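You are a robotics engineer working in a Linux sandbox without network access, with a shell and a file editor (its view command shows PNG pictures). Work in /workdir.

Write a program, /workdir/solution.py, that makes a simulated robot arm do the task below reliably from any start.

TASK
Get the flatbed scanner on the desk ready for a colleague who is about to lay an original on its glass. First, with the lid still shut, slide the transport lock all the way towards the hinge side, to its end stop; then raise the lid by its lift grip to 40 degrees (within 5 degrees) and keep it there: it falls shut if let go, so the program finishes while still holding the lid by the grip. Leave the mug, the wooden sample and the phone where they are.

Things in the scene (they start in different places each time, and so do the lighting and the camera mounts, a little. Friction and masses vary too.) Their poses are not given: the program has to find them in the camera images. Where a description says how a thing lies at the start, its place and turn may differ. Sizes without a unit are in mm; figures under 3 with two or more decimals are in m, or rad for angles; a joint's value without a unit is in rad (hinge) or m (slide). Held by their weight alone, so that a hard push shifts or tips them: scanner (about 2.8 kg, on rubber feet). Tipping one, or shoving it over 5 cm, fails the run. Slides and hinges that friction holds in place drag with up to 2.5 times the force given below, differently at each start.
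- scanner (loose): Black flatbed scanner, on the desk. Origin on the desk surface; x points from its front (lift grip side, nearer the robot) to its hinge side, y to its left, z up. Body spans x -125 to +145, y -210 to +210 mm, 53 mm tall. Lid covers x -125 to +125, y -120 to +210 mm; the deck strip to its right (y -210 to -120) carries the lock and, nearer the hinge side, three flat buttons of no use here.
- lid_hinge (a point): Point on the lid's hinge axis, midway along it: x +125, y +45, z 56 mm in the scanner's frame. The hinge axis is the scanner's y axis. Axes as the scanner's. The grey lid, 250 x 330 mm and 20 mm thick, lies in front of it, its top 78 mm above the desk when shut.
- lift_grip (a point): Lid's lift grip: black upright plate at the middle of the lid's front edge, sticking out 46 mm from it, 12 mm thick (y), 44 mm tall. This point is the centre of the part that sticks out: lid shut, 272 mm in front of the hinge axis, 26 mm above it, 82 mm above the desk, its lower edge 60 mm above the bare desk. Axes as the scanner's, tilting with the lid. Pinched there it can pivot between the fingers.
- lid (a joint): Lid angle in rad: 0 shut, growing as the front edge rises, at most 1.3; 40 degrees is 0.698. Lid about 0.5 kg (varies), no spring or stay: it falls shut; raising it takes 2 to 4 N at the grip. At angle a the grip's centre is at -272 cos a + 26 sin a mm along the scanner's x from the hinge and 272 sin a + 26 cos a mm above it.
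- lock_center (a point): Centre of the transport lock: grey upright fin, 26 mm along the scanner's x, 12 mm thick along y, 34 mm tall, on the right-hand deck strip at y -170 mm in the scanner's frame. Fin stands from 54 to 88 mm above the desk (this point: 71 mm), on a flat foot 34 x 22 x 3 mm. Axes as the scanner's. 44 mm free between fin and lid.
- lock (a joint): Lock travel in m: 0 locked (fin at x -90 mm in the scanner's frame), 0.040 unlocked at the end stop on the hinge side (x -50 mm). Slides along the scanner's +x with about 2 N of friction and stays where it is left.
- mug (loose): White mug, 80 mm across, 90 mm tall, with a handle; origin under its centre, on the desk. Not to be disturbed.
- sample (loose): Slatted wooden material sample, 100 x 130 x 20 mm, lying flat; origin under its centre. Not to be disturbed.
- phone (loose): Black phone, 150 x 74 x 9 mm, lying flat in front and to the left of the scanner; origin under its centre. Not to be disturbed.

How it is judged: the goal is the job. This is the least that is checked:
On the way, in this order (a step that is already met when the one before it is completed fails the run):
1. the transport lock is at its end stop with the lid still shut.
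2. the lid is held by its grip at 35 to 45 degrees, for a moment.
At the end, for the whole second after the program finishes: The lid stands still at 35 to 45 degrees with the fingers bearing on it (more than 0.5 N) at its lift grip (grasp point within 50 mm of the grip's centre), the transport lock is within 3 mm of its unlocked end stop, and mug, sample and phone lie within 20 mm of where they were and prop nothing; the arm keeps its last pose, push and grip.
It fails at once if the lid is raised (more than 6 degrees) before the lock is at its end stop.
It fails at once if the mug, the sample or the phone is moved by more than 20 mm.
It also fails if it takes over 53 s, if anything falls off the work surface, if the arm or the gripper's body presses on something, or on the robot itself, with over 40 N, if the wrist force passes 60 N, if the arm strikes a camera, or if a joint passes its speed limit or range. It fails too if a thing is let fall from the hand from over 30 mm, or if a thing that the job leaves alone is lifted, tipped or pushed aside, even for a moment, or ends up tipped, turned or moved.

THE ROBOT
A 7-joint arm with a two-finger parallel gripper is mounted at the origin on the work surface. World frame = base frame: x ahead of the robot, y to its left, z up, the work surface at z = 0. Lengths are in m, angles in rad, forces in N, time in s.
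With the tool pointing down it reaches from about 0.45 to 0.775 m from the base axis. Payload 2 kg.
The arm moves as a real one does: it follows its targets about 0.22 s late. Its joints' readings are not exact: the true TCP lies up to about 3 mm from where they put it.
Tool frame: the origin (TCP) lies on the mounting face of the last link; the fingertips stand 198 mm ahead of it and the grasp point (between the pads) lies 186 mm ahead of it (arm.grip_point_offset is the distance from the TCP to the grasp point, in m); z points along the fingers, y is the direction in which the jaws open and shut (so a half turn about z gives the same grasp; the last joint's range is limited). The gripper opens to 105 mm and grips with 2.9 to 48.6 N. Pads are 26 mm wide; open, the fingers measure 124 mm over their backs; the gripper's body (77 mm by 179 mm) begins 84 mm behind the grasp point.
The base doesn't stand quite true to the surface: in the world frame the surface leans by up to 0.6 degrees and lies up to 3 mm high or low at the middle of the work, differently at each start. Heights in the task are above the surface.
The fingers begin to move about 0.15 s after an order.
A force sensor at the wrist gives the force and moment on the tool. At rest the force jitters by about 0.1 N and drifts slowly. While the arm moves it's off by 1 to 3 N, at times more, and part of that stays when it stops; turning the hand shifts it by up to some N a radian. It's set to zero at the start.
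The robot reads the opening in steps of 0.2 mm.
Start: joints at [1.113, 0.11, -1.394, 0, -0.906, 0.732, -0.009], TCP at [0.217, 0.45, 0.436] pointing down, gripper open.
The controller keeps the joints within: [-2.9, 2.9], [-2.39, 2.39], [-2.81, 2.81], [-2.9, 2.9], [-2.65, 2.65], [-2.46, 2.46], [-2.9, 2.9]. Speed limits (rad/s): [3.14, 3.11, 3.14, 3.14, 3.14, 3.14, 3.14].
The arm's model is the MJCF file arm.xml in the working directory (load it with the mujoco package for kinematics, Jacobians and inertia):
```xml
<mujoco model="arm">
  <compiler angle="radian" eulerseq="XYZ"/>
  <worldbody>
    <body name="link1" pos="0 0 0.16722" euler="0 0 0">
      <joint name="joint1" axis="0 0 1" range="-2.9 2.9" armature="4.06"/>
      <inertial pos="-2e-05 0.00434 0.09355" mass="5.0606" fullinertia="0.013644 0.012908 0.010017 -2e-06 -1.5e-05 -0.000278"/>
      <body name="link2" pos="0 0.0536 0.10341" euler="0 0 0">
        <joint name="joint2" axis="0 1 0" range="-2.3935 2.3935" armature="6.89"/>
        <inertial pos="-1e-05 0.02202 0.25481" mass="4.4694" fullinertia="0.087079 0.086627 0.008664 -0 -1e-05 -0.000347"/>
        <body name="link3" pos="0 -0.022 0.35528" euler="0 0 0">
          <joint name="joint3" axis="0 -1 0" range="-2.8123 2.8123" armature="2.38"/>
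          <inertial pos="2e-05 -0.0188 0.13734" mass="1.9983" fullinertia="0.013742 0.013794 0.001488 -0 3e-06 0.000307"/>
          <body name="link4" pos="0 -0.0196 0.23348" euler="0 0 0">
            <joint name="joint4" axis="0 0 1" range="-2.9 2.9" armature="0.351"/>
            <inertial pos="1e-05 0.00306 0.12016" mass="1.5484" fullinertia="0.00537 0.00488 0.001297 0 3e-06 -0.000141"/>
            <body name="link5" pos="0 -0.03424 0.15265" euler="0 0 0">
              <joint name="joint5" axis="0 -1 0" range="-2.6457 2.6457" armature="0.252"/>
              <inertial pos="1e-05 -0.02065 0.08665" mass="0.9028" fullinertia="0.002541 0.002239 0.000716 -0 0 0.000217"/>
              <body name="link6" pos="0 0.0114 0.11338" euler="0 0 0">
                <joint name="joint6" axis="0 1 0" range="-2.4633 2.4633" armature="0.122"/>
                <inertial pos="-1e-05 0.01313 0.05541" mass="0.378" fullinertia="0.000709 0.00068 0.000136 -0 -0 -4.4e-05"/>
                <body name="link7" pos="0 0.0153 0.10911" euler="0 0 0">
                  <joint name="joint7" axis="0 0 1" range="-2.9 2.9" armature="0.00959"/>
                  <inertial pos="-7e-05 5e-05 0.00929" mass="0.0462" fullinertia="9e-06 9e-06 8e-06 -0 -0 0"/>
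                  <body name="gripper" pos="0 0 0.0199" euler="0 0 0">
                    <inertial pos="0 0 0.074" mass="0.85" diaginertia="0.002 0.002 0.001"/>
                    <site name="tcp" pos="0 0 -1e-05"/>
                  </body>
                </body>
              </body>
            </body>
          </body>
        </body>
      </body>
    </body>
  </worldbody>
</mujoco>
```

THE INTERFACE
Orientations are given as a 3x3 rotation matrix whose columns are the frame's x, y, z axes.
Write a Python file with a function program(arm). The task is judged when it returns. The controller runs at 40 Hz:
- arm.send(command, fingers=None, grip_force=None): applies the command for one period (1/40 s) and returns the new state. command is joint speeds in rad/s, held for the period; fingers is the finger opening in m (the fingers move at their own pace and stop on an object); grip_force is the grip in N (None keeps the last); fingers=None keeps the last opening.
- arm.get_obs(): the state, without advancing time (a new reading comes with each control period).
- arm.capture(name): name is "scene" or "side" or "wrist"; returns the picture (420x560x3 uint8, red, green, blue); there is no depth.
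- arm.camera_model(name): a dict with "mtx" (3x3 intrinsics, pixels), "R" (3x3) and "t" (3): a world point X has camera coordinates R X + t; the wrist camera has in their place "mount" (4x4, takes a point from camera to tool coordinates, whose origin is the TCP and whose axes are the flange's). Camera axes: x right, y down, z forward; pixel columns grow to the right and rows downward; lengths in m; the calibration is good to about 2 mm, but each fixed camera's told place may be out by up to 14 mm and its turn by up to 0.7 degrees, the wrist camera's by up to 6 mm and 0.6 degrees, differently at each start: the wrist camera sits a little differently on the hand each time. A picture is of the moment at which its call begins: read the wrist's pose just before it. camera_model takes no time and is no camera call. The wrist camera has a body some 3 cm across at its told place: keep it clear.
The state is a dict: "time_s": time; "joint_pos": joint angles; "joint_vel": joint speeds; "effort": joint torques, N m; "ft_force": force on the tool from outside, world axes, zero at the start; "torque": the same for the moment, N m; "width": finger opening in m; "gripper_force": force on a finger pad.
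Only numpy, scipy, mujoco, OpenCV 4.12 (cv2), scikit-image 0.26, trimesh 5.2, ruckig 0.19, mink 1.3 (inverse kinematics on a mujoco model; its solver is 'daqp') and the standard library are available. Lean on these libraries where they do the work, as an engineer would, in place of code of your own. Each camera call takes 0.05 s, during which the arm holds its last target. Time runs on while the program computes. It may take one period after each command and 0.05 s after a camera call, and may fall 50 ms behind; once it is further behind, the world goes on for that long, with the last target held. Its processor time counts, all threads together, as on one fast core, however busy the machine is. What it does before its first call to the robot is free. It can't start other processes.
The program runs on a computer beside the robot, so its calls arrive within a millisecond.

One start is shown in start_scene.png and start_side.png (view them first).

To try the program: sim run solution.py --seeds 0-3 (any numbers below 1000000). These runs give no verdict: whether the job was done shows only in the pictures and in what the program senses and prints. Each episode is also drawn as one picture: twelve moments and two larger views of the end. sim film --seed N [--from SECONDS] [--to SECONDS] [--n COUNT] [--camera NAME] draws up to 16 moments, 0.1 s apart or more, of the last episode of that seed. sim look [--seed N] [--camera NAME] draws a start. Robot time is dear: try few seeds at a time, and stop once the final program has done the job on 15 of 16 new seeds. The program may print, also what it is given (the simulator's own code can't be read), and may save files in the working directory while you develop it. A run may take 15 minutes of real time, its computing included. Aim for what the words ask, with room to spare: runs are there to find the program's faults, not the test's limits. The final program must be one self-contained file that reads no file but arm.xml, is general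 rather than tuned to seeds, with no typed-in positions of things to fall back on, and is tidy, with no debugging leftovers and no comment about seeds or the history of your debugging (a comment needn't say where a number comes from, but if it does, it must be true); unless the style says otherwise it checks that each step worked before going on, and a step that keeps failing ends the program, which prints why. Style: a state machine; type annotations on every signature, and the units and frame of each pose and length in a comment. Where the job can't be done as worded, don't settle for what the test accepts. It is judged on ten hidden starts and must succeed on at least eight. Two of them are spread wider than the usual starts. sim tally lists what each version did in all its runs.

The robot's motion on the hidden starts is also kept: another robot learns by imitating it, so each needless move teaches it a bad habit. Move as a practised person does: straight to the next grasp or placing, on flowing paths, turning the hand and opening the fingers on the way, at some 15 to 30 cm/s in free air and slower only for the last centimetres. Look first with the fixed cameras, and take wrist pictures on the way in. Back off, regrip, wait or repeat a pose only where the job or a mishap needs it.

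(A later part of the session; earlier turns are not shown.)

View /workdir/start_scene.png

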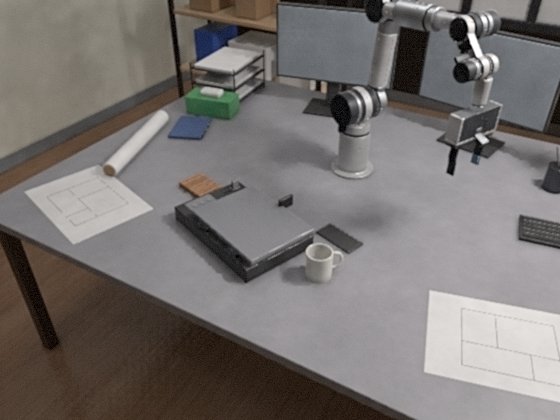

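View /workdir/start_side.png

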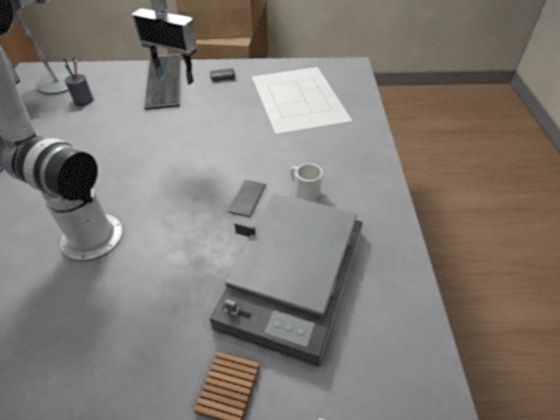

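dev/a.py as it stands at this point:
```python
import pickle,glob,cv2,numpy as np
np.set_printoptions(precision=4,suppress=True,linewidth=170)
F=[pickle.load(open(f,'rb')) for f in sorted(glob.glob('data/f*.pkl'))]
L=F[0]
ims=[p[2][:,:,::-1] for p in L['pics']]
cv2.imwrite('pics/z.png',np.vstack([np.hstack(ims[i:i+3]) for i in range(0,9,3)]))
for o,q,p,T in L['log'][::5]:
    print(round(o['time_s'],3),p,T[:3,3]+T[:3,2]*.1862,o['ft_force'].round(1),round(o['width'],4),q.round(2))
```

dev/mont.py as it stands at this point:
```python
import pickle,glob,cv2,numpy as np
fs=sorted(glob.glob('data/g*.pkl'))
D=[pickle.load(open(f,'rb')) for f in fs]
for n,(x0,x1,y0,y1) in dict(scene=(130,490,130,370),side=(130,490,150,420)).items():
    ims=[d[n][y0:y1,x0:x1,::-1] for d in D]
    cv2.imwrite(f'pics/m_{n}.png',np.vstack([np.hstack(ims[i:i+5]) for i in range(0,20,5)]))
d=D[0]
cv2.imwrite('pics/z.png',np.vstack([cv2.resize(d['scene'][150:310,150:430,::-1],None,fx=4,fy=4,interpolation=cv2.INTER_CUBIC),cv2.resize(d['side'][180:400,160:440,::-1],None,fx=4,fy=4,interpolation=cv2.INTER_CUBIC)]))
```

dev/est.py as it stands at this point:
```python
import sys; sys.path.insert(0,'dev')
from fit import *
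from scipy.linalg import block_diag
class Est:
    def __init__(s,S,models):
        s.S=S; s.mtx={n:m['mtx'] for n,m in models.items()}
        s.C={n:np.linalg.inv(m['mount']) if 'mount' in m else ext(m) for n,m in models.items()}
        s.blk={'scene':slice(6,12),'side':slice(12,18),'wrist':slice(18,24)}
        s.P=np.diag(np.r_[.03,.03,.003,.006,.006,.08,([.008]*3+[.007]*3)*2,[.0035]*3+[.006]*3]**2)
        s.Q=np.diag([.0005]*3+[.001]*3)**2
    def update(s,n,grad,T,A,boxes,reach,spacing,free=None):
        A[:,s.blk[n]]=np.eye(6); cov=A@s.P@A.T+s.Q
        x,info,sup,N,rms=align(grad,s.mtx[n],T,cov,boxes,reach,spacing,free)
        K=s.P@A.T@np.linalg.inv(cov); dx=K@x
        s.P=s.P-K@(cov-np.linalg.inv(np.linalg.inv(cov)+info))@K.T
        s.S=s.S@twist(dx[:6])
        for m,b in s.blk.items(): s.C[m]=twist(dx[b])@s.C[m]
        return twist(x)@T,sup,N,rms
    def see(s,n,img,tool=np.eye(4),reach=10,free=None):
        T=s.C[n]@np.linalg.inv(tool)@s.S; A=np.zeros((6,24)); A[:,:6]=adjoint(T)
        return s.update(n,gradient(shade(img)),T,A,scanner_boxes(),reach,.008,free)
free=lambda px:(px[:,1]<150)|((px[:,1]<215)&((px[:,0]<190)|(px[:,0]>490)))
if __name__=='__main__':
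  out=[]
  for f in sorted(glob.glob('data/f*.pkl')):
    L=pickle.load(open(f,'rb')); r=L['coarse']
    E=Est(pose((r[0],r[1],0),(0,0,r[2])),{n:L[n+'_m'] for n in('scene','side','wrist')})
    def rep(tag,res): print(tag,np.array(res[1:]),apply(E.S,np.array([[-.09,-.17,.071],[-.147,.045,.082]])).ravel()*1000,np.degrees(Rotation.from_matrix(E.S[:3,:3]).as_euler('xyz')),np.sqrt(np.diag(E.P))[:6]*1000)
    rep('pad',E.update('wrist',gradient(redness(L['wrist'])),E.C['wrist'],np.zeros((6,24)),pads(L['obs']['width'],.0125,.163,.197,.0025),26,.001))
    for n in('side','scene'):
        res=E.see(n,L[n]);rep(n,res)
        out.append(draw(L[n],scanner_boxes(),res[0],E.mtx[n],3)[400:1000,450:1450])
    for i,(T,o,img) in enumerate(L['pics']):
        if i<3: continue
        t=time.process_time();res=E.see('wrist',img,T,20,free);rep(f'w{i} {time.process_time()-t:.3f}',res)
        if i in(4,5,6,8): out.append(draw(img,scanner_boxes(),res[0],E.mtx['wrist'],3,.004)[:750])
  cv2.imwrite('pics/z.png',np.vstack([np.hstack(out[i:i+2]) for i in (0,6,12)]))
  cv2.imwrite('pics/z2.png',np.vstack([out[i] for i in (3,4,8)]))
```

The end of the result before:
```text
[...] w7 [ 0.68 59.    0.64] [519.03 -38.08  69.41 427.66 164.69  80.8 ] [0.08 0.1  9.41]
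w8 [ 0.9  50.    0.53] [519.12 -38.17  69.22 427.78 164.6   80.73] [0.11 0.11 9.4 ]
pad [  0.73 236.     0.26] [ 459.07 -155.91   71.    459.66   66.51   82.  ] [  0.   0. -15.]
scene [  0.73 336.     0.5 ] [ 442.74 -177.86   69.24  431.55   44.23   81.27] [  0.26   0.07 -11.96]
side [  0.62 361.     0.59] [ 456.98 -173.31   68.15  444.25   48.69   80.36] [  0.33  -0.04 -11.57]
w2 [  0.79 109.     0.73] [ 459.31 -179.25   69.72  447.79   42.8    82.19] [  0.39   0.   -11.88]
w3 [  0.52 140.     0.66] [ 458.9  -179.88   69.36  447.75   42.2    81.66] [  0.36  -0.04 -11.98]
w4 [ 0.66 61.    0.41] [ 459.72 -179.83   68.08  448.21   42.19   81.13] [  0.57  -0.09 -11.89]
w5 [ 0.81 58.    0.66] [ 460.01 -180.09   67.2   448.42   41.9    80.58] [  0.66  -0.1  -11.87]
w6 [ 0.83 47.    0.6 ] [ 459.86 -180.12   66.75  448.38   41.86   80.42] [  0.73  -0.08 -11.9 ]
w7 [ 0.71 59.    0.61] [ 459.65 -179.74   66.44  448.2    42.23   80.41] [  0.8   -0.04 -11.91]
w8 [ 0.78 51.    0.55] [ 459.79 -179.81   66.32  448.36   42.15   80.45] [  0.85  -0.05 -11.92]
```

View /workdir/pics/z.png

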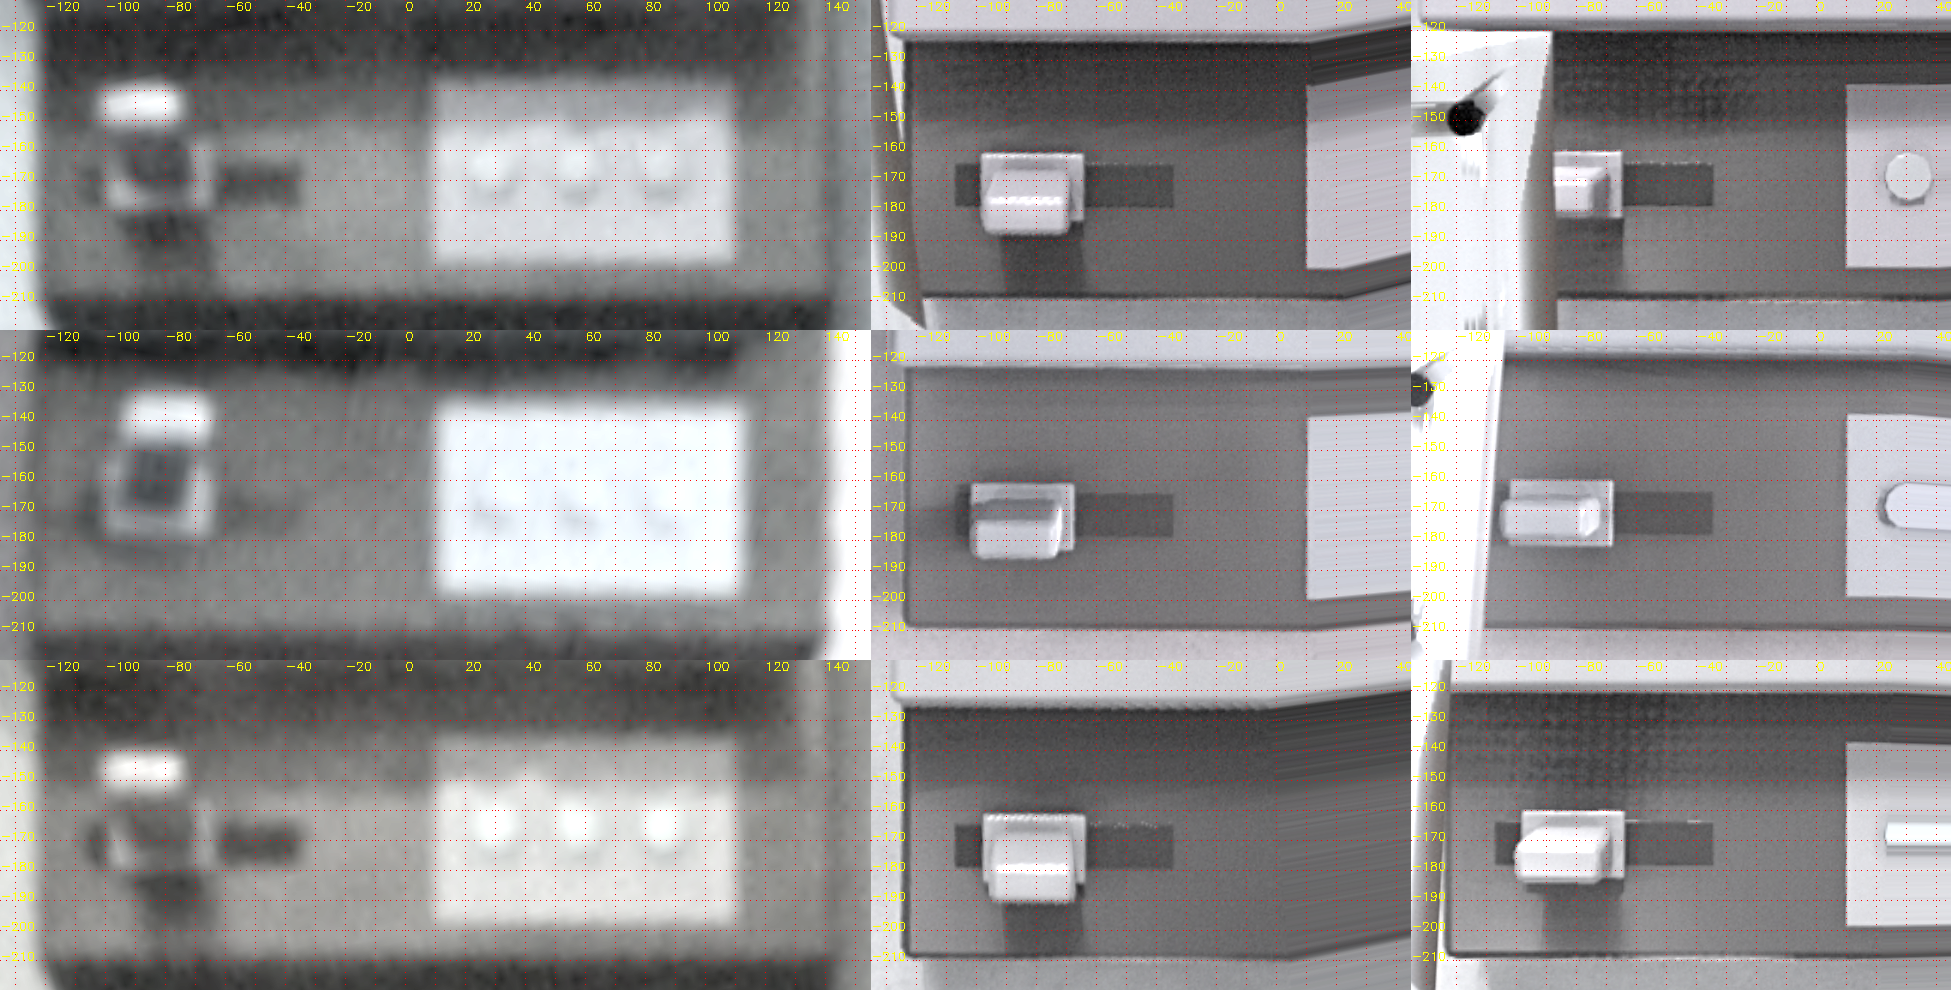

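```bash
cd /workdir; cat > dev/vision_part.py <<'E'
# ---------------------------------------------------------------- geometry


def pose(position: ArrayLike = (0, 0, 0), rotvec: ArrayLike = (0, 0, 0)) -> Array:
    """4x4 transform from a position (m) and a rotation vector (rad)."""
    out = np.eye(4)
    out[:3, :3] = cv2.Rodrigues(np.array(rotvec, float))[0]
    out[:3, 3] = position
    return out


def apply(transform: Array, points: ArrayLike) -> Array:
    """Take points (m) through a 4x4 transform."""
    return np.asarray(points) @ transform[:3, :3].T + transform[:3, 3]


def project(mtx: Array, points: Array) -> Array:
    """Pixels of points given in the camera frame (m)."""
    return points[..., :2] / points[..., 2:] * np.diag(mtx)[:2] + mtx[:2, 2]


def lid_motion(angle: float) -> Array:
    """Transform (m, scanner frame) from the shut lid to the lid at an angle (rad)."""
    return pose(HINGE, (0, angle, 0)) @ pose(-HINGE)


# ---------------------------------------------------------------- edge models

DARK, SHADED, LIGHT = 0, 1, 2  # tones; the background is light


@dataclass(frozen=True)
class Box:
    """One part of an edge model."""

    low: tuple[float, float, float]  # m, part frame
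    high: tuple[float, float, float]  # m, part frame
    tone: int
    radius: float = 0.0  # m, rounding of the edges
    frame: Array = field(default_factory=pose)  # m, part frame to model frame

    def edge_points(self, spacing: float) -> tuple[Array, Array]:
        """Points about `spacing` (m) apart on the edges and their directions (m, part frame)."""
        bounds = np.array([self.low, self.high])
        points, directions = [], []
        for axis in np.flatnonzero(bounds[1] - bounds[0] > 0.005):
            count = max(5, int((bounds[1, axis] - bounds[0, axis]) / spacing))
            block = np.empty((4, count, 3))
            block[..., axis] = np.linspace(*bounds[:, axis], count + 2)[1:-1]
            block[..., axis - 1] = bounds[[0, 0, 1, 1], axis - 1, None]
            block[..., axis - 2] = bounds[[0, 1, 0, 1], axis - 2, None]
            points.append(block.reshape(-1, 3))
            directions.append(np.tile(np.eye(3)[axis], (4 * count, 1)))
        return np.vstack(points), np.vstack(directions)

    def outline(self, eye: Array, spacing: float) -> tuple[Array, Array, Array]:
        """Edge points, their directions, and the points moved in to the rounded outline
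        that is seen from `eye` (m, model frame)."""
        points, directions = self.edge_points(spacing)
        across = np.cross(points - apply(np.linalg.inv(self.frame), eye), directions)
        across /= np.linalg.norm(across, axis=1, keepdims=True)
        outward = across * np.sign(points - np.add(self.low, self.high) / 2) * (1 - directions)
        inset = self.radius * (abs(across).sum(1) - 1) * np.sign(outward).sum(1) / 2
        return (apply(self.frame, points), directions @ self.frame[:3, :3].T,
                apply(self.frame, points - inset[:, None] * across))

    def hit(self, eye: Array, rays: Array) -> tuple[Array, Array]:
        """Where rays from `eye` (m, model frame) enter, in ray lengths, and the tone there."""
        turn = self.frame[:3, :3]
        origin = (eye - self.frame[:3, 3]) @ turn
        slope = 1 / (turn.T @ rays.T + 1e-12)
        a, b = (self.low - origin)[:, None] * slope, (self.high - origin)[:, None] * slope
        entry = np.minimum(a, b)
        near, far = entry.max(0), np.maximum(a, b).min(0)
        tone = np.where(entry[2] == near, self.tone, min(self.tone, SHADED))
        return np.where((0 < near) & (near < far), near, np.inf), tone


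def lid_model(angle: float) -> list[Box]:
    """Lid and lift grip (m, scanner frame) at a lid angle (rad)."""
    frame = lid_motion(angle)
    return [Box((-0.125, -0.120, 0.058), (0.125, 0.210, 0.078), LIGHT, 0.004, frame),
            Box((-0.170, 0.039, 0.060), (-0.114, 0.051, 0.104), DARK, 0.004, frame)]


def lock_model(travel: float) -> list[Box]:
    """Foot and fin of the lock (m, scanner frame) at a travel (m)."""
    frame = pose((travel, 0, 0))
    return [Box((-0.107, -0.181, 0.053), (-0.073, -0.159, 0.056), LIGHT, 0.0, frame),
            Box((-0.103, -0.176, 0.054), (-0.077, -0.164, 0.088), LIGHT, 0.002, frame)]


def body_model() -> list[Box]:
    """Body and button panel (m, scanner frame); the panel was measured in pictures."""
    return [Box((-0.125, -0.210, 0.004), (0.145, 0.210, 0.053), DARK, 0.004),
            Box((0.010, -0.196, 0.053), (0.110, -0.136, 0.0535), LIGHT)]


def pad_model(width: float) -> list[Box]:
    """The finger pads (m, tool frame; measured in pictures) at an opening (m)."""
    return [Box((-0.0125, y, 0.163), (0.0125, y + 0.0025, 0.197), DARK)
            for y in (width / 2, -width / 2 - 0.0025)]


def cast(boxes: list[Box], eye: Array, rays: Array) -> tuple[Array, Array]:
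    """First hit of each ray from `eye` (m, model frame), in ray lengths, and its tone."""
    depths, tones = map(np.array, zip(*(box.hit(eye, rays) for box in boxes)))
    depth = depths.min(0)
    tone = tones[depths.argmin(0), np.arange(len(rays))]
    return depth, np.where(np.isfinite(depth), tone, LIGHT)


def visible_edges(boxes: list[Box], others: list[Box], view: Array, mtx: Array,
                  spacing: float) -> tuple[Array, Array, Array]:
    """Edge points of `boxes` (m, model frame) that show as a step in tone among `others`,
    their picture normals (dark to light) and weights. `view` takes model to camera (m)."""
    turn = view[:3, :3]
    eye = -view[:3, 3] @ turn
    corner, direction, point = map(np.vstack, zip(*(box.outline(eye, spacing) for box in boxes)))
    seen = cast(boxes + others, eye, corner - eye)[0] > 0.998
    rays, direction, point = corner[seen] - eye, direction[seen], point[seen]
    normal = (np.cross(rays, direction) @ turn.T)[:, :2]
    normal /= np.linalg.norm(normal, axis=1, keepdims=True)
    pixel = (normal * (rays @ turn[2])[:, None] / mtx[0, 0]) @ turn[:2]  # m per pixel
    beside = np.vstack([rays + k * pixel for k in (-2.5, -0.3, 0.3, 2.5)])
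    tone = cast(boxes + others, eye, beside)[1].reshape(4, -1)
    clean = (tone[0] == tone[1]) & (tone[1] != tone[2]) & (tone[2] == tone[3])
    step = (tone[2] - tone[1])[clean] / LIGHT
    return point[clean], normal[clean] * np.sign(step)[:, None], step ** 2


# ---------------------------------------------------------------- pictures


@dataclass(frozen=True)
class Picture:
    """The gradient of one channel of a picture, and which of its pixels may be used."""

    gradient: Array  # rows x columns x 2, per pixel
    usable: Array

    @classmethod
    def of(cls, channel: Array, hidden: tuple[Any, ...] = (), blur: float = 1.0) -> Picture:
        smooth = cv2.GaussianBlur(channel.astype(np.float32), (0, 0), blur)
        usable = np.zeros(channel.shape, np.float32)
        usable[3:-3, 3:-3] = 1
        for region in hidden:
            usable[region] = 0
        gradient = [cv2.Sobel(smooth, -1, dx, 1 - dx, scale=1 / 8) * usable for dx in (1, 0)]
        return cls(cv2.merge(gradient), usable)

    def shows(self, pixels: Array) -> Array:
        return ndimage.map_coordinates(self.usable, pixels.T[::-1], order=0) > 0

    def slope(self, pixels: Array, normals: Array) -> Array:
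        """Gradient at pixels (points x trials x 2) along each point's normal."""
        found = cv2.remap(self.gradient, pixels.astype(np.float32), None, cv2.INTER_LINEAR)
        return found[..., 0] * normals[:, :1] + found[..., 1] * normals[:, 1:]

    def agreement(self, pixels: Array, normals: Array, weights: Array) -> Array:
        """For each trial, how well the picture bears out the edges (-1 to 1)."""
        return weights @ np.tanh(self.slope(pixels, normals) / STRONG_EDGE) / weights.sum()

    def nearest_edges(self, pixels: Array, normals: Array, reach: int) -> tuple[Array, Array]:
        """Distance (pixels) along each normal to an edge within reach, and its strength (0 to 1)."""
        steps = np.arange(-reach - 1, reach + 2)
        slope = self.slope(pixels[:, None] + steps[:, None] * normals[:, None], normals)
        best = (slope * np.exp(-0.5 * (steps / reach) ** 2))[:, 1:-1].argmax(1) + 1
        before, peak, after = (slope[np.arange(len(best)), best + k] for k in (-1, 0, 1))
        found = (peak > STRONG_EDGE / 4) & (peak >= np.maximum(before, after))
        fraction = 0.5 * (before - after) / np.minimum(before - 2 * peak + after, -1e-6)
        return steps[best] + fraction * found, found * np.minimum(peak / STRONG_EDGE, 1)


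def brightness(image: Array) -> Array:
    """Grey level of an RGB picture as a share of its median."""
    grey = cv2.cvtColor(image, cv2.COLOR_RGB2GRAY)
    return grey.astype(np.float32) / max(float(np.median(grey[:220:4, ::4])), 1.0)


def redness(image: Array) -> Array:
    """Red minus blue of an RGB picture, in which the blue pads are dark."""
    return (image[..., 0].astype(np.float32) - image[..., 2]) / 60


@dataclass(frozen=True)
class Fit:
    """An edge model fitted to a picture."""

    correction: Array  # shift (m) and rotation vector (rad) of the model, camera frame
    information: Array  # 6x6, what the picture tells about the correction
    support: float  # share of the model's edges that were found in place


def fit_edges(picture: Picture, mtx: Array, view: Array, covariance: Array,
              edges: tuple[Array, Array, Array], reach: int) -> Fit:
    """Fit edges to a picture, starting from `view` (m, model to camera frame), which has
    the given covariance and may be `reach` pixels off."""
    points = apply(view, edges[0])
    shown = picture.shows(project(mtx, points))
    points, normals, weights = points[shown], edges[1][shown], edges[2][shown]
    if weights.sum() < 15:
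        return Fit(np.zeros(6), np.zeros((6, 6)), 0.0)
    pixels = project(mtx, points)
    shifts = np.mgrid[-reach:reach + 1:2, -reach:reach + 1:2].reshape(2, -1).T
    score = picture.agreement(pixels[:, None] + shifts, normals, weights)
    pixels += shifts[np.argmax(score - 0.05 * (shifts ** 2).sum(1) / reach ** 2)]
    correction, prior = np.zeros(6), np.linalg.inv(covariance)
    for window, tolerance in ((7, 4.0), (5, 2.0), (3, 1.0), (3, 1.0)):  # pixels
        misfit, strength = picture.nearest_edges(pixels, normals, window)
        goal = (pixels * normals).sum(1) + misfit
        for _ in range(3):
            moved = apply(pose(correction[:3], correction[3:]), points)
            error = goal - (project(mtx, moved) * normals).sum(1)
            along = np.column_stack([normals, -(normals * moved[:, :2]).sum(1) / moved[:, 2]])
            along *= mtx[0, 0] / moved[:, 2:]
            jacobian = np.hstack([along, np.cross(moved, along)])
            trust = weights * strength / (1 + (misfit / tolerance) ** 2) / EDGE_NOISE ** 2
            information = jacobian.T @ (jacobian * trust[:, None])
            step = np.linalg.solve(information + prior,
                                   jacobian.T @ (trust * error) - prior @ correction)
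            correction, misfit = correction + step, error - jacobian @ step
        pixels = project(mtx, apply(pose(correction[:3], correction[3:]), points))
    support = np.average((strength > 0) & (abs(misfit) < 1.5), weights=weights)
    return Fit(correction, information, float(support))


class Vision:
    """Kalman filter over the scanner's pose and the errors of the three cameras' told poses."""

    BLOCKS = {"scene": slice(6, 12), "side": slice(12, 18), "wrist": slice(18, 24)}

    def __init__(self, models: dict[str, dict[str, Array]]) -> None:
        self.mtx = {name: np.array(model["mtx"]) for name, model in models.items()}
        # m, world frame (wrist camera: tool frame) to camera frame
        self.camera = {name: pose(models[name]["t"]) @ block_diag(models[name]["R"], 1)
                       for name in FIXED_CAMERAS}
        self.camera["wrist"] = np.linalg.inv(models["wrist"]["mount"])
        self.scanner = pose()  # m, scanner frame to world frame
        self.travel = 0.0  # m, of the lock
        self.covariance = np.diag(np.r_[SCANNER_DOUBT, FIXED_DOUBT, FIXED_DOUBT, WRIST_DOUBT] ** 2)

    def search(self, images: dict[str, Array]) -> float:
        """Place the scanner roughly by trying every pose within the arm's reach that has its
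        front towards the robot. Returns the agreement with the pictures (-1 to 1)."""
        grid = np.mgrid[0.35:0.95:0.015, -0.45:0.45:0.015, 0:1]  # m, world frame
        places = grid.reshape(3, -1).T
        yaws = np.radians(np.arange(-80, 81, 5))
        total = np.zeros((len(yaws), *grid.shape[1:3]))
        for name, image in images.items():
            gradient = Picture.of(np.log(brightness(image) + 0.15), blur=3.0).gradient
            gradient /= np.linalg.norm(gradient, axis=2, keepdims=True) + 0.03
            camera, mtx = self.camera[name], self.mtx[name]
            moves = (mtx @ camera[:3, :3] @ places.T).astype(np.float32)
            scores = []
            for yaw in yaws:
                view = camera @ pose(places.mean(0), (0, 0, yaw))
                points, normals, weights = visible_edges(
                    body_model() + lid_model(0), [], view, mtx, 0.04)
                points, normals = points[weights == 1], normals[weights == 1].astype(np.float32)
                base = apply(camera @ pose(rotvec=(0, 0, yaw)), points) @ mtx.T
                u, v, w = base.T.astype(np.float32)[:, :, None] + moves[:, None]
                found = cv2.remap(gradient, u / w, v / w, cv2.INTER_NEAREST)
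                scores.append(np.einsum("pk,ptk->t", normals, found, optimize=True) / len(points))
            score = np.reshape(scores, total.shape)
            # The cameras may disagree by a grid step.
            total += (score + ndimage.maximum_filter(score, (1, 3, 3))) / 2 / len(images)
        turn, place = divmod(int(total.argmax()), len(places))
        self.scanner = pose(places[place], (0, 0, yaws[turn]))
        return float(total.max())

    def calibrate_wrist(self, image: Array, width: float) -> bool:
        """Find how the wrist camera sits from where it sees the pads at an opening (m)."""
        view = self.camera["wrist"]
        edges = visible_edges(pad_model(width), [], view, self.mtx["wrist"], 0.001)
        return self._update("wrist", Picture.of(redness(image)), view, np.zeros((6, 6)), edges, 26)

    def refine(self, name: str, image: Array, tool: Array | None = None) -> bool:
        """Improve the pose of the shut scanner with a picture. A wrist picture comes with
        its tool pose (m, tool to world frame) and also gives the lock's travel."""
        picture = Picture.of(brightness(image), () if tool is None else HAND_IN_PICTURE)
        view = self._view(name, tool)
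        edges = visible_edges(body_model() + lid_model(0), lock_model(self.travel),
                              view, self.mtx[name], 0.008 if tool is None else 0.004)
        self.covariance[:3, :3] += np.eye(3) * DRIFT ** 2
        coupling = block_diag(view[:3, :3], view[:3, :3])
        coupling[:3, 3:] = np.cross(view[:3, 3], view[:3, :3].T).T
        return self._update(name, picture, view, coupling, edges, 10 if tool is None else 24)

    def measure_lock(self, image: Array, tool: Array) -> float | None:
        """The lock's travel (m) in a wrist picture taken at a tool pose (m, tool to world
        frame), or None if the lock does not show well."""
        picture = Picture.of(brightness(image), HAND_IN_PICTURE)
        view, mtx = self._view("wrist", tool), self.mtx["wrist"]
        points, normals, weights = visible_edges(
            lock_model(self.travel), body_model() + lid_model(0), view, mtx, 0.002)
        travels = np.arange(-0.004, LOCK_TRAVEL + 0.005, 0.0005)
        trials = points[:, None] + np.outer(travels - self.travel, (1, 0, 0))
        score = picture.agreement(project(mtx, apply(view, trials)), normals, weights)
        if score.max() < 0.5:
            return None
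        self.travel = float(travels[score.argmax()])
        return self.travel

    def measure_lid(self, images: dict[str, Array]) -> float | None:
        """The lid's angle (rad) in the fixed cameras' pictures, or None if it does not show."""
        angles = np.radians(np.arange(0, 60, 0.25))
        motions = np.array([lid_motion(angle - LID_GOAL) for angle in angles])
        score = np.zeros(len(angles))
        for name, image in images.items():
            view, mtx = self._view(name, None), self.mtx[name]
            points, normals, _ = visible_edges(lid_model(LID_GOAL), body_model(), view, mtx, 0.008)
        return None

    def _view(self, name: str, tool: Array | None) -> Array:
        """Transform (m) from the scanner frame to a camera's frame."""
        mount = pose() if tool is None else np.linalg.inv(tool)
        return self.camera[name] @ mount @ self.scanner

    def _update(self, name: str, picture: Picture, view: Array, coupling: Array,
                edges: tuple[Array, Array, Array], reach: int) -> bool:
        """Fit edges and, if enough of them are found, share the correction out between the
        scanner (`coupling` takes its motion to the camera frame) and the camera."""
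        observe = np.hstack([coupling, np.zeros((6, 18))])
        observe[:, self.BLOCKS[name]] = np.eye(6)
        before = observe @ self.covariance @ observe.T + np.diag(PICTURE_DOUBT ** 2)
        fit = fit_edges(picture, self.mtx[name], view, before, edges, reach)
        self.dbg = (fit, view, edges, picture)
        if fit.support < MIN_SUPPORT:
            return False
        after = np.linalg.inv(np.linalg.inv(before) + fit.information)
        gain = self.covariance @ observe.T @ np.linalg.inv(before)
        self.covariance -= gain @ (before - after) @ gain.T
        change = gain @ fit.correction
        self.scanner = self.scanner @ pose(change[:3], change[3:6])
        for camera, block in self.BLOCKS.items():
            self.camera[camera] = pose(*change[block].reshape(2, 3)) @ self.camera[camera]
        return True
E
cat > dev/head.py <<'E'
from __future__ import annotations
from dataclasses import dataclass, field
from typing import Any
import cv2, numpy as np
from numpy.typing import ArrayLike
from scipy import ndimage
from scipy.linalg import block_diag
Array=np.ndarray
cv2.setNumThreads(1)
HINGE=np.array([.125,.045,.056]); LOCK_TRAVEL=.04; LID_GOAL=.698
FIXED_CAMERAS=("scene","side")
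STRONG_EDGE=.05; EDGE_NOISE=2.; MIN_SUPPORT=.35; DRIFT=.001
SCANNER_DOUBT=np.array([.03,.03,.003,.006,.006,.08]); FIXED_DOUBT=np.repeat([.008,.007],3); WRIST_DOUBT=np.repeat([.0035,.006],3); PICTURE_DOUBT=np.repeat([.0005,.001],3)
HAND_IN_PICTURE=(np.s_[155:,190:490],np.s_[220:])
E
cat dev/head.py dev/vision_part.py > dev/V.py
cat > dev/t.py <<'E'
import sys; sys.path.insert(0,'dev')
from V import *
import V,pickle,glob,time
from scipy.spatial.transform import Rotation
np.set_printoptions(precision=1,suppress=True,linewidth=170)
def draw(img,E,n,extra=None,S=3):
    fit,view,edges,pic=E.dbg
    o=cv2.resize(img[:,:,::-1],None,fx=S,fy=S,interpolation=cv2.INTER_CUBIC)
    T=pose(fit.correction[:3],fit.correction[3:])@view
    for e in (edges,visible_edges(lock_model(E.travel),body_model(),T,E.mtx[n],.003)):
      for p,cc in zip(project(E.mtx[n],apply(T,e[0])),e[2]):
        cv2.circle(o,tuple(int(v) for v in ((p+.5)*S-.5)*4),4,(0,0,255) if cc==1 else (0,255,0),-1,cv2.LINE_AA,2)
    return o
out=[]
for f in sorted(glob.glob('data/f*.pkl')):
    L=pickle.load(open(f,'rb'))
    E=Vision({n:L[n+'_m'] for n in('scene','side','wrist')})
    t=time.process_time(); print(E.search({n:L[n] for n in FIXED_CAMERAS}),time.process_time()-t)
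    def rep(tag): print(tag,'%.2f'%E.dbg[0].support,apply(E.scanner,np.array([[-.09,-.17,.071],[-.147,.045,.082]])).ravel()*1000,np.degrees(Rotation.from_matrix(E.scanner[:3,:3]).as_euler('xyz')).round(2),E.travel)
    E.calibrate_wrist(L['wrist'],L['obs']['width']);rep('pad')
    for n in FIXED_CAMERAS: E.refine(n,L[n]);rep(n)
    for i,(T,o,img) in enumerate(L['pics']):
        if i<3: continue
        t=time.process_time();E.refine('wrist',img,T);tr=E.measure_lock(img,T);rep(f'w{i} {time.process_time()-t:.3f} {tr}')
        if i in(5,7): out.append(draw(img,E,'wrist')[:700])
cv2.imwrite('pics/z.png',np.vstack(out[0::2]))
cv2.imwrite('pics/z2.png',np.vstack(out[1::2]))
E
OMP_NUM_THREADS=1 python dev/t.py
```

View /workdir/pics/z.png

View /workdir/pics/z2.png

```text
0.5652377903461456 0.366400256
pad 0.65 [ 471.8 -151.8   71.   453.    69.8   82. ] [  0.   0. -10.] 0.0
scene 0.81 [ 462.5 -149.9   70.7  448.    72.1   81.5] [ -0.   -0.  -11.1] 0.0
side 0.74 [ 462.7 -145.9   69.3  448.1   76.1   80.1] [ -0.   -0.1 -11.1] 0.0
w3 0.018 None 0.69 [ 459.4 -147.4   66.2  444.5   74.6   76.7] [ -0.1  -0.2 -11. ] 0.0
w4 0.016 0.009000000000000001 0.71 [ 459.6 -147.9   65.8  444.8   74.    77.1] [  0.1  -0.1 -11.1] 0.009000000000000001
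w5 0.016 0.0085 0.83 [ 459.6 -148.2   66.7  444.9   73.7   78.6] [  0.3  -0.1 -11.1] 0.0085
w6 0.016 None 0.68 [ 459.2 -148.6   66.   444.7   73.3   78.1] [  0.3  -0.1 -11.1] 0.0085
w7 0.015 None 0.59 [ 459.  -149.    65.   444.6   72.9   77.1] [  0.3  -0.1 -11.1] 0.0085
w8 0.015 0.0085 0.70 [ 460.2 -149.    64.5  445.9   72.9   76.7] [  0.3  -0.1 -11.2] 0.0085
0.43648630380630493 0.34612170100000006
pad 0.96 [530.9 -33.   71.  437.4 168.8  82. ] [ 0.  0. 10.] 0.0
scene 0.92 [524.9 -38.2  70.  434.8 165.2  81.3] [0.1 0.1 9.1] 0.0
side 0.85 [522.2 -38.9  69.1 432.8 164.7  80.8] [0.1 0.2 8.9] 0.0
w3 0.016 0.0055 0.94 [518.9 -37.1  70.1 429.6 166.6  81.8] [0.2 0.2 8.8] 0.0055
w4 0.015 0.006500000000000001 0.92 [519.2 -37.5  69.9 429.8 166.2  82.1] [0.3 0.2 8.8] 0.006500000000000001
w5 0.015 0.006 0.94 [519.3 -37.4  69.7 430.  166.2  81.9] [0.3 0.2 8.8] 0.006
w6 0.016 None 0.76 [519.4 -37.8  69.2 430.1 165.9  81.5] [0.3 0.2 8.8] 0.006
w7 0.016 None 0.79 [519.3 -37.7  68.9 430.1 166.   81.2] [0.3 0.2 8.8] 0.006
w8 0.016 0.0045000000000000005 0.98 [519.7 -37.4  69.5 430.7 166.4  81.8] [0.3 0.2 8.8] 0.0045000000000000005
0.5503932237625122 0.34703992100000014
pad 0.74 [ 471.8 -166.8   71.   453.    54.8   82. ] [  0.   0. -10.] 0.0
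scene 0.83 [ 451.7 -171.7   69.7  439.7   50.3   81.3] [  0.1   0.1 -11.7] 0.0
side 0.70 [ 460.5 -170.4   68.6  447.1   51.6   80.2] [  0.2  -0.1 -11.4] 0.0
w3 0.021 None 0.67 [ 458.5 -179.4   69.   447.3   42.8   80.6] [  0.2  -0.2 -12. ] 0.0
w4 0.015 0.009000000000000001 0.70 [ 460.3 -180.1   68.7  449.1   42.    80.5] [  0.3  -0.2 -12. ] 0.009000000000000001
w5 0.015 0.009000000000000001 0.76 [ 460.9 -180.7   68.4  449.6   41.4   80.8] [  0.4  -0.2 -12. ] 0.009000000000000001
w6 0.016 None 0.92 [ 460.  -180.2   67.   448.9   41.9   79.8] [  0.5  -0.1 -12. ] 0.009000000000000001
w7 0.015 None 0.79 [ 459.4 -179.9   65.7  448.4   42.2   78.6] [  0.5  -0.1 -12. ] 0.009000000000000001
w8 0.015 0.0095 0.70 [ 460.1 -180.3   65.2  449.2   41.8   78.2] [  0.5  -0.1 -12.1] 0.0095
```

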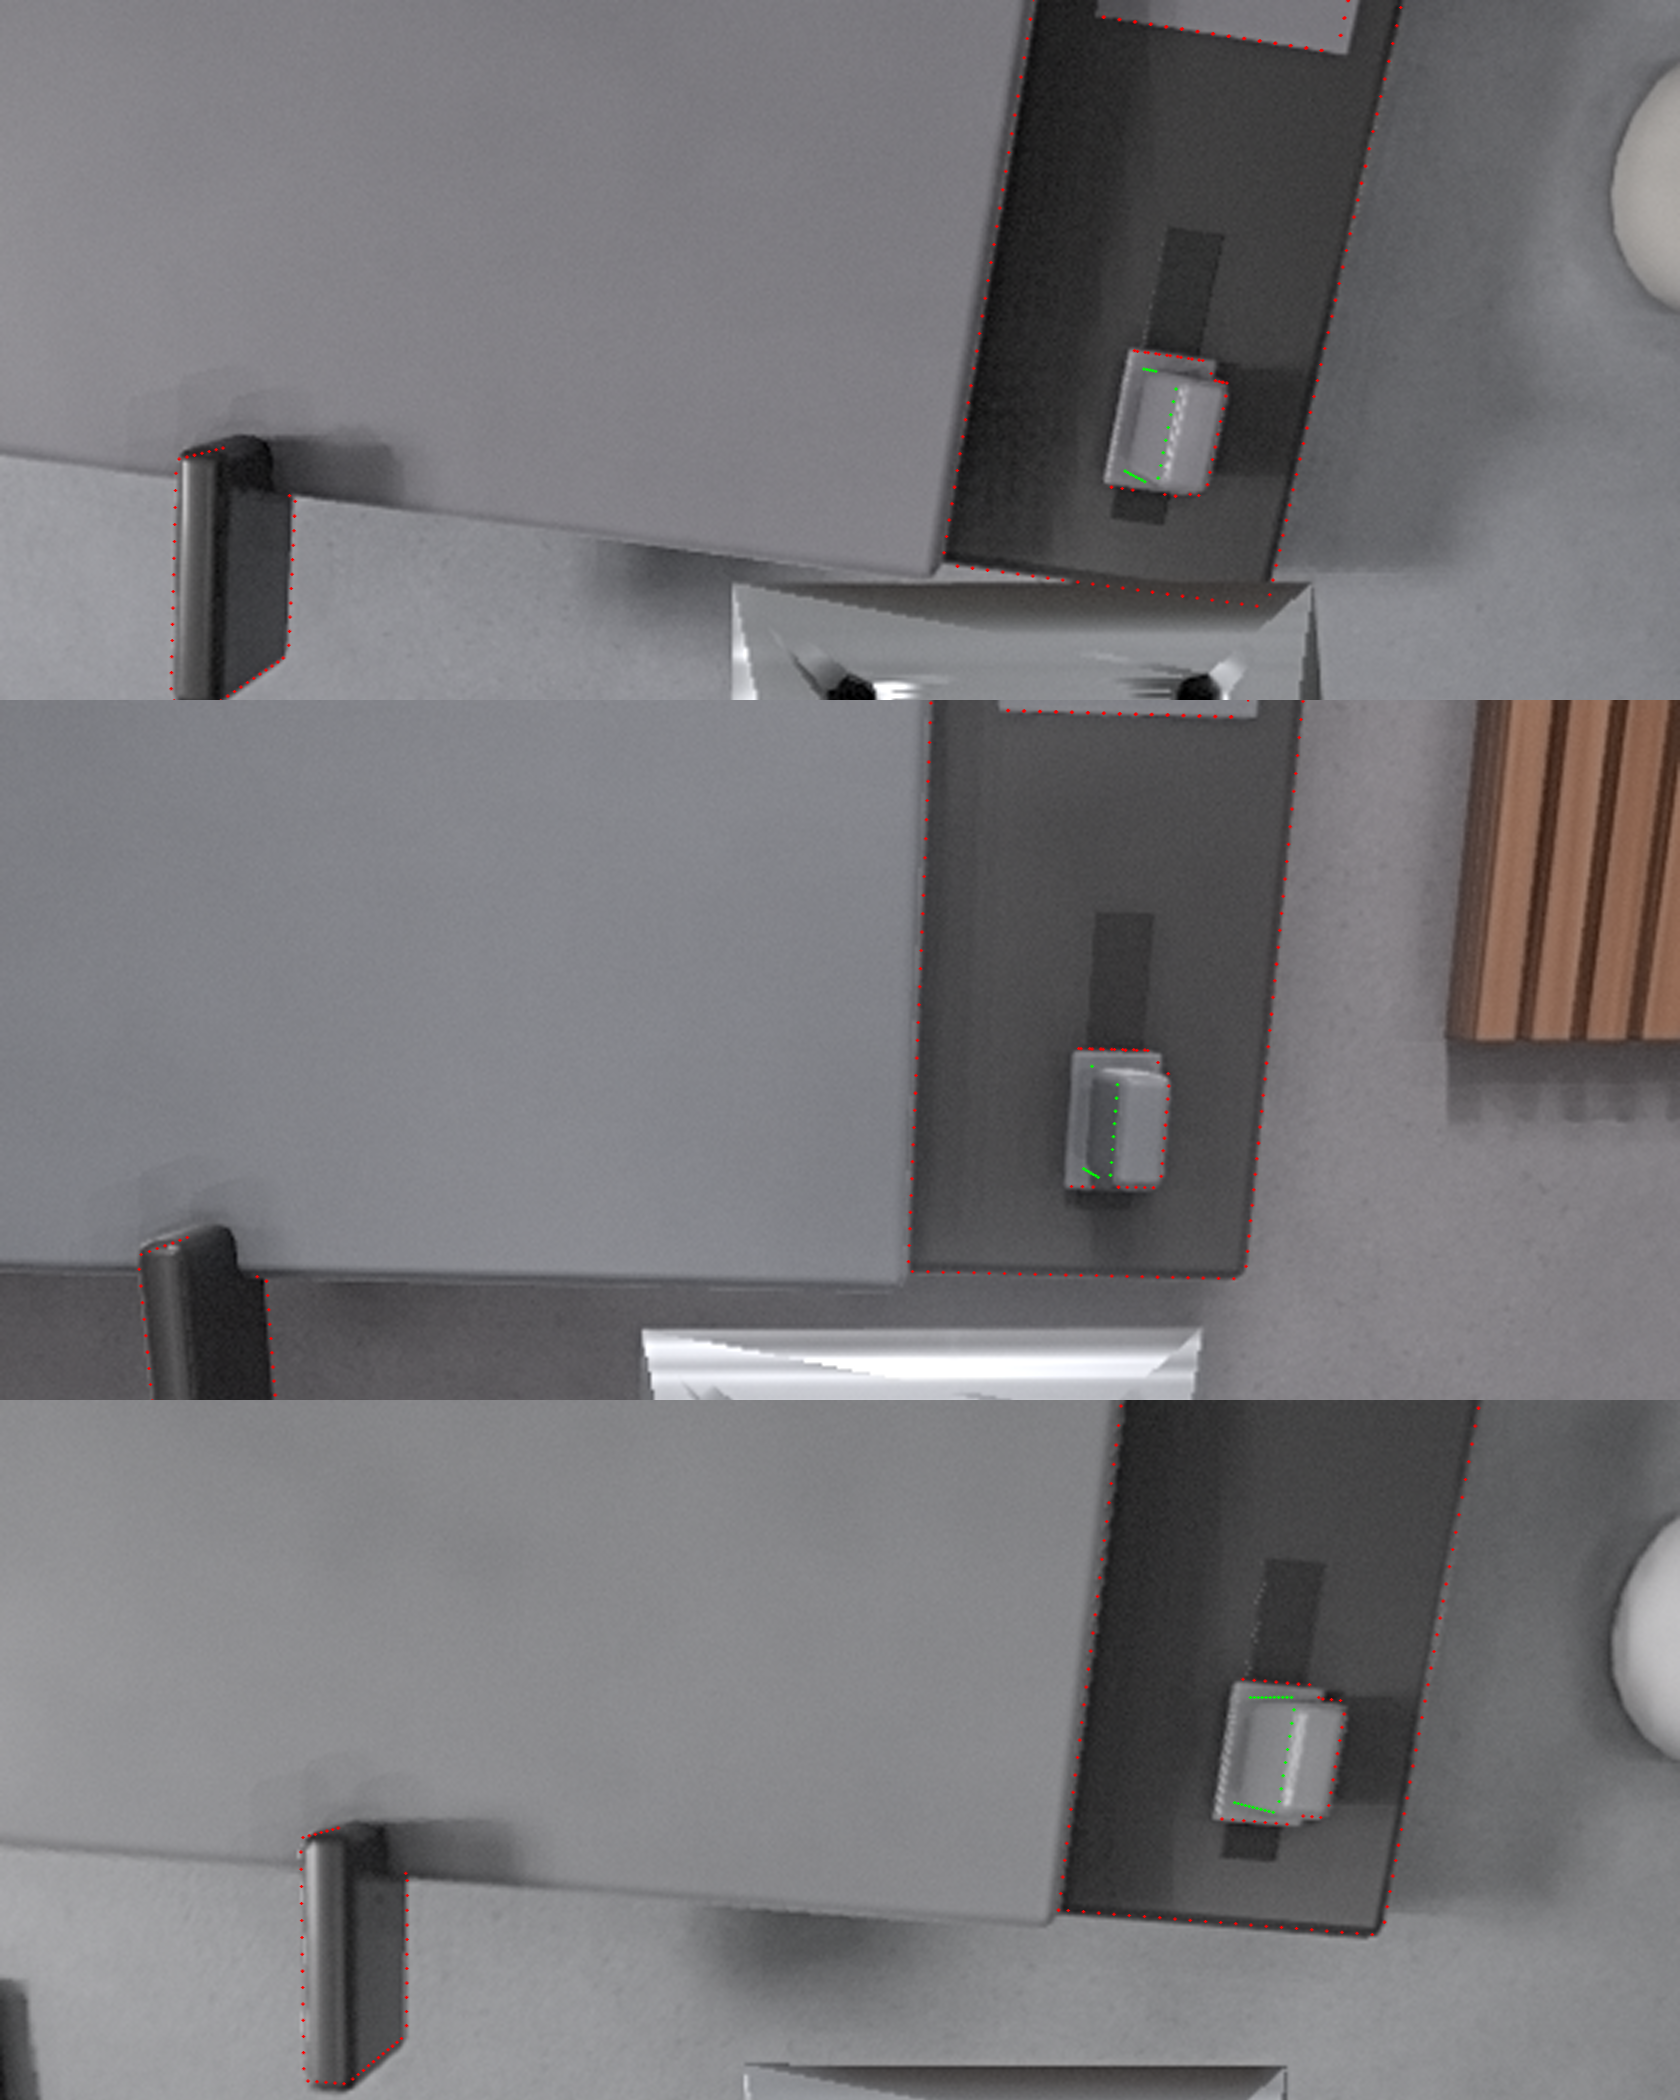

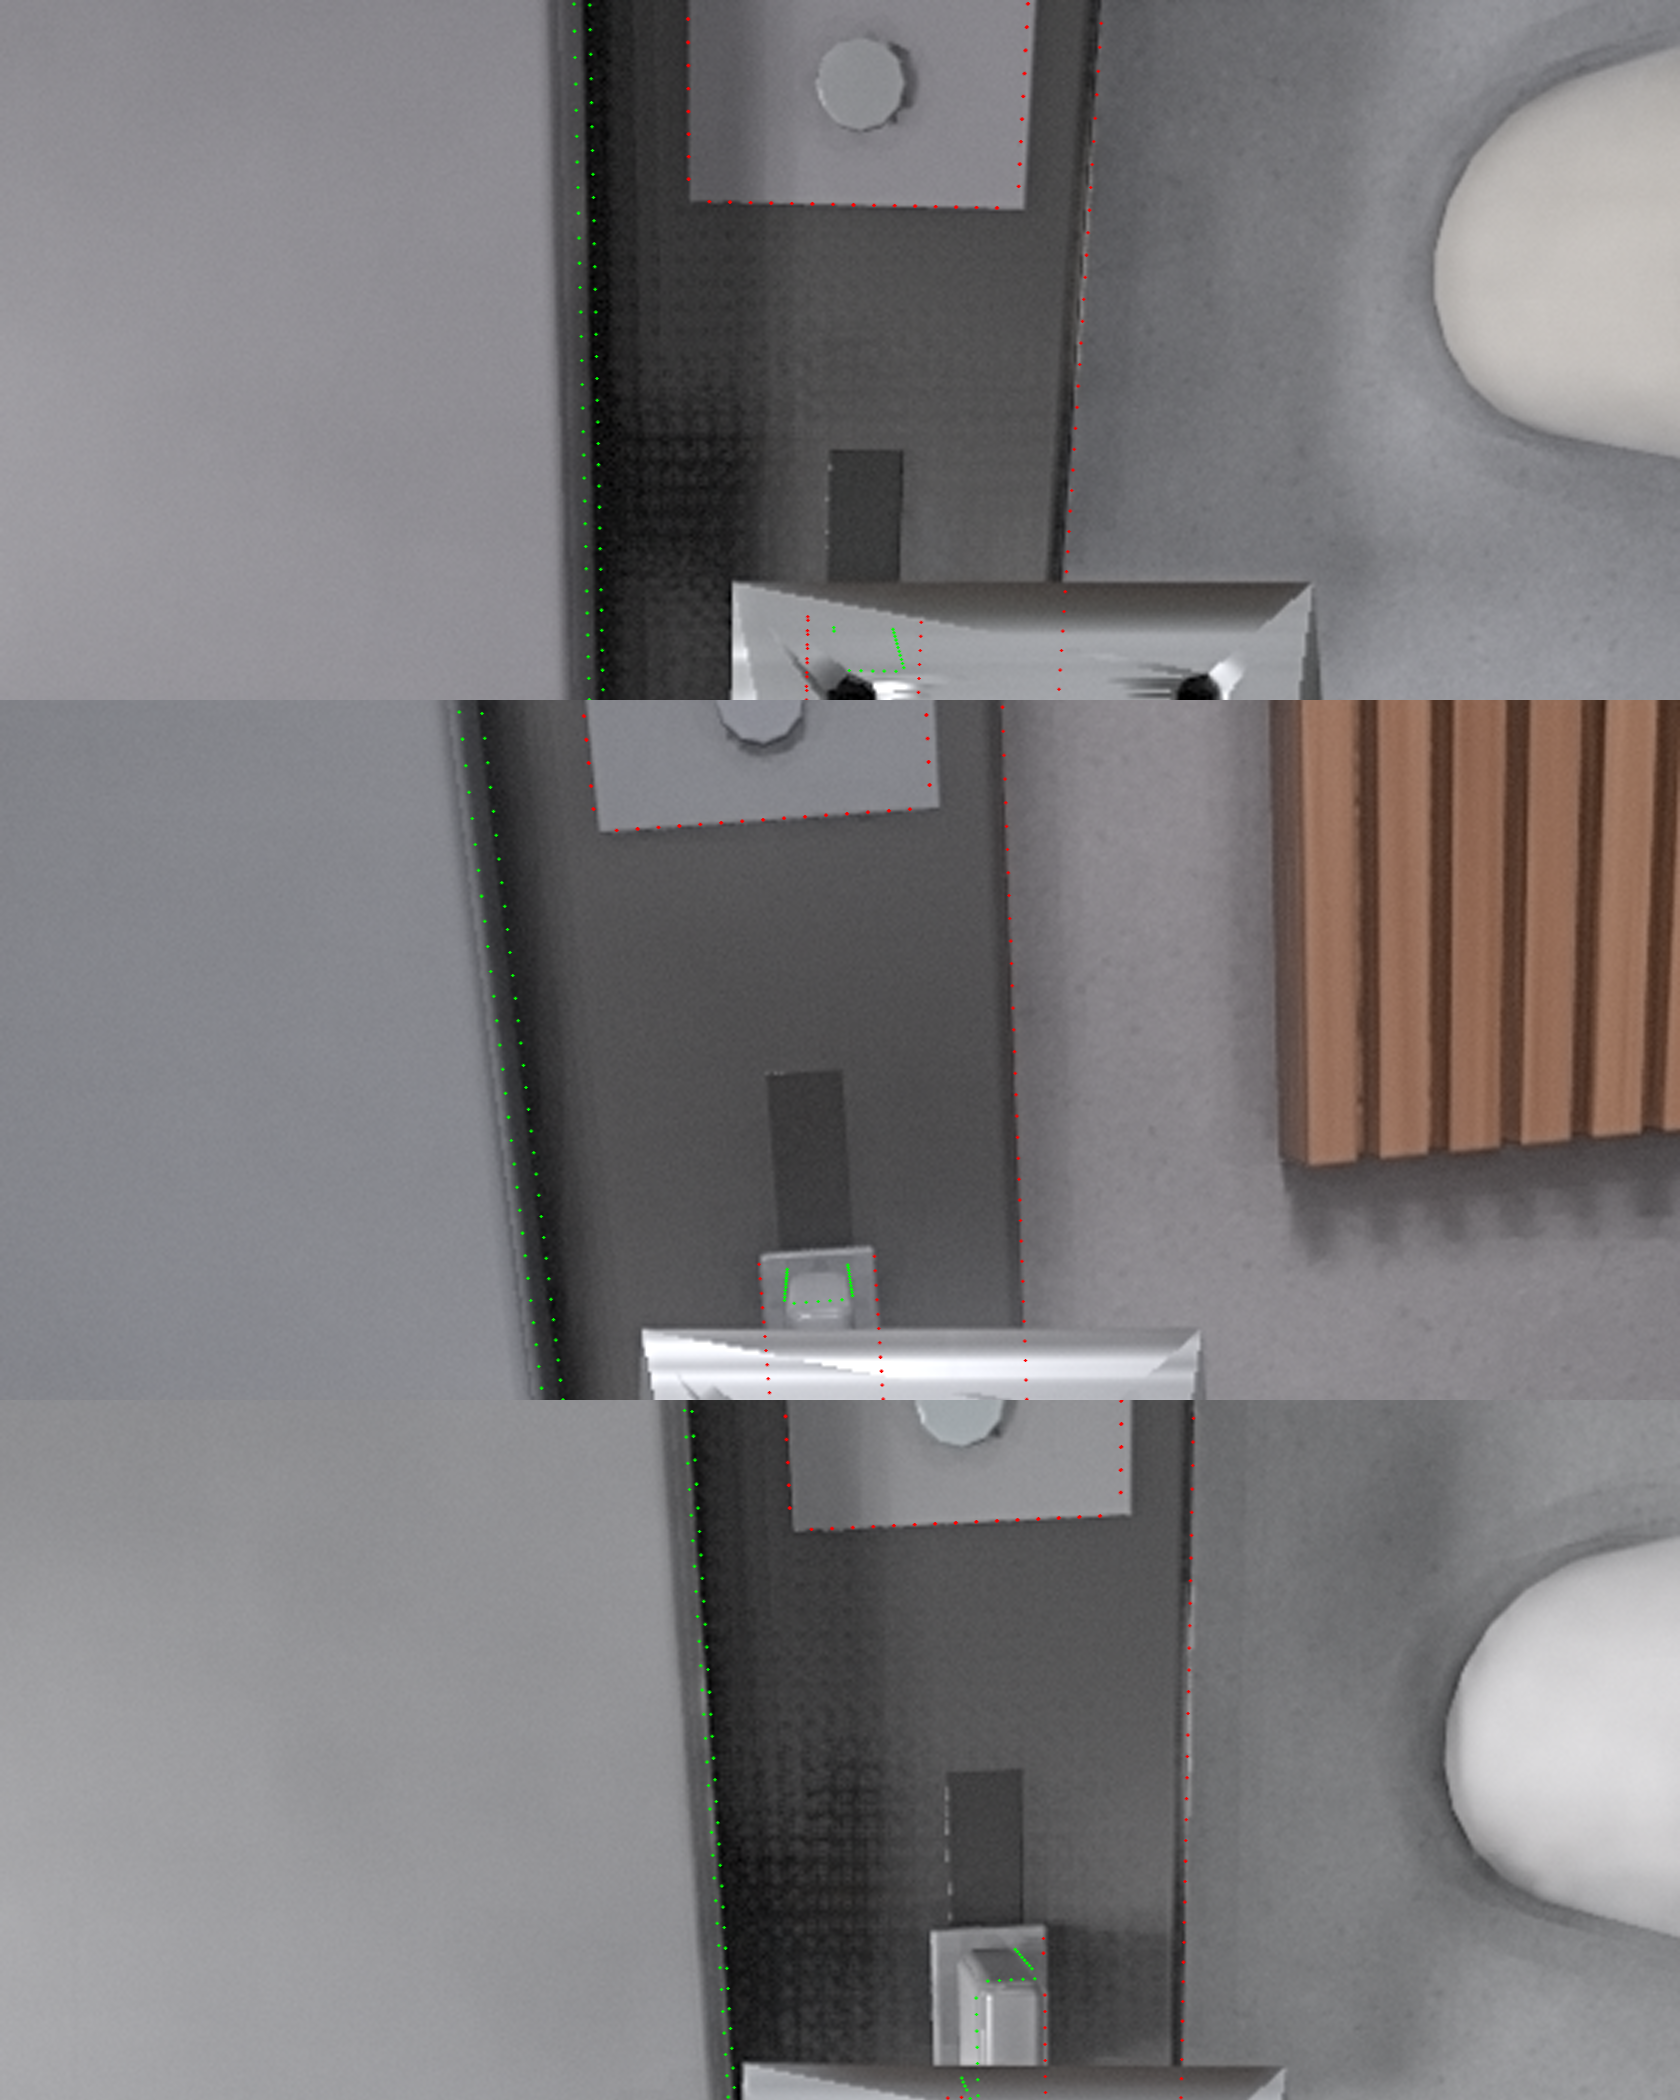

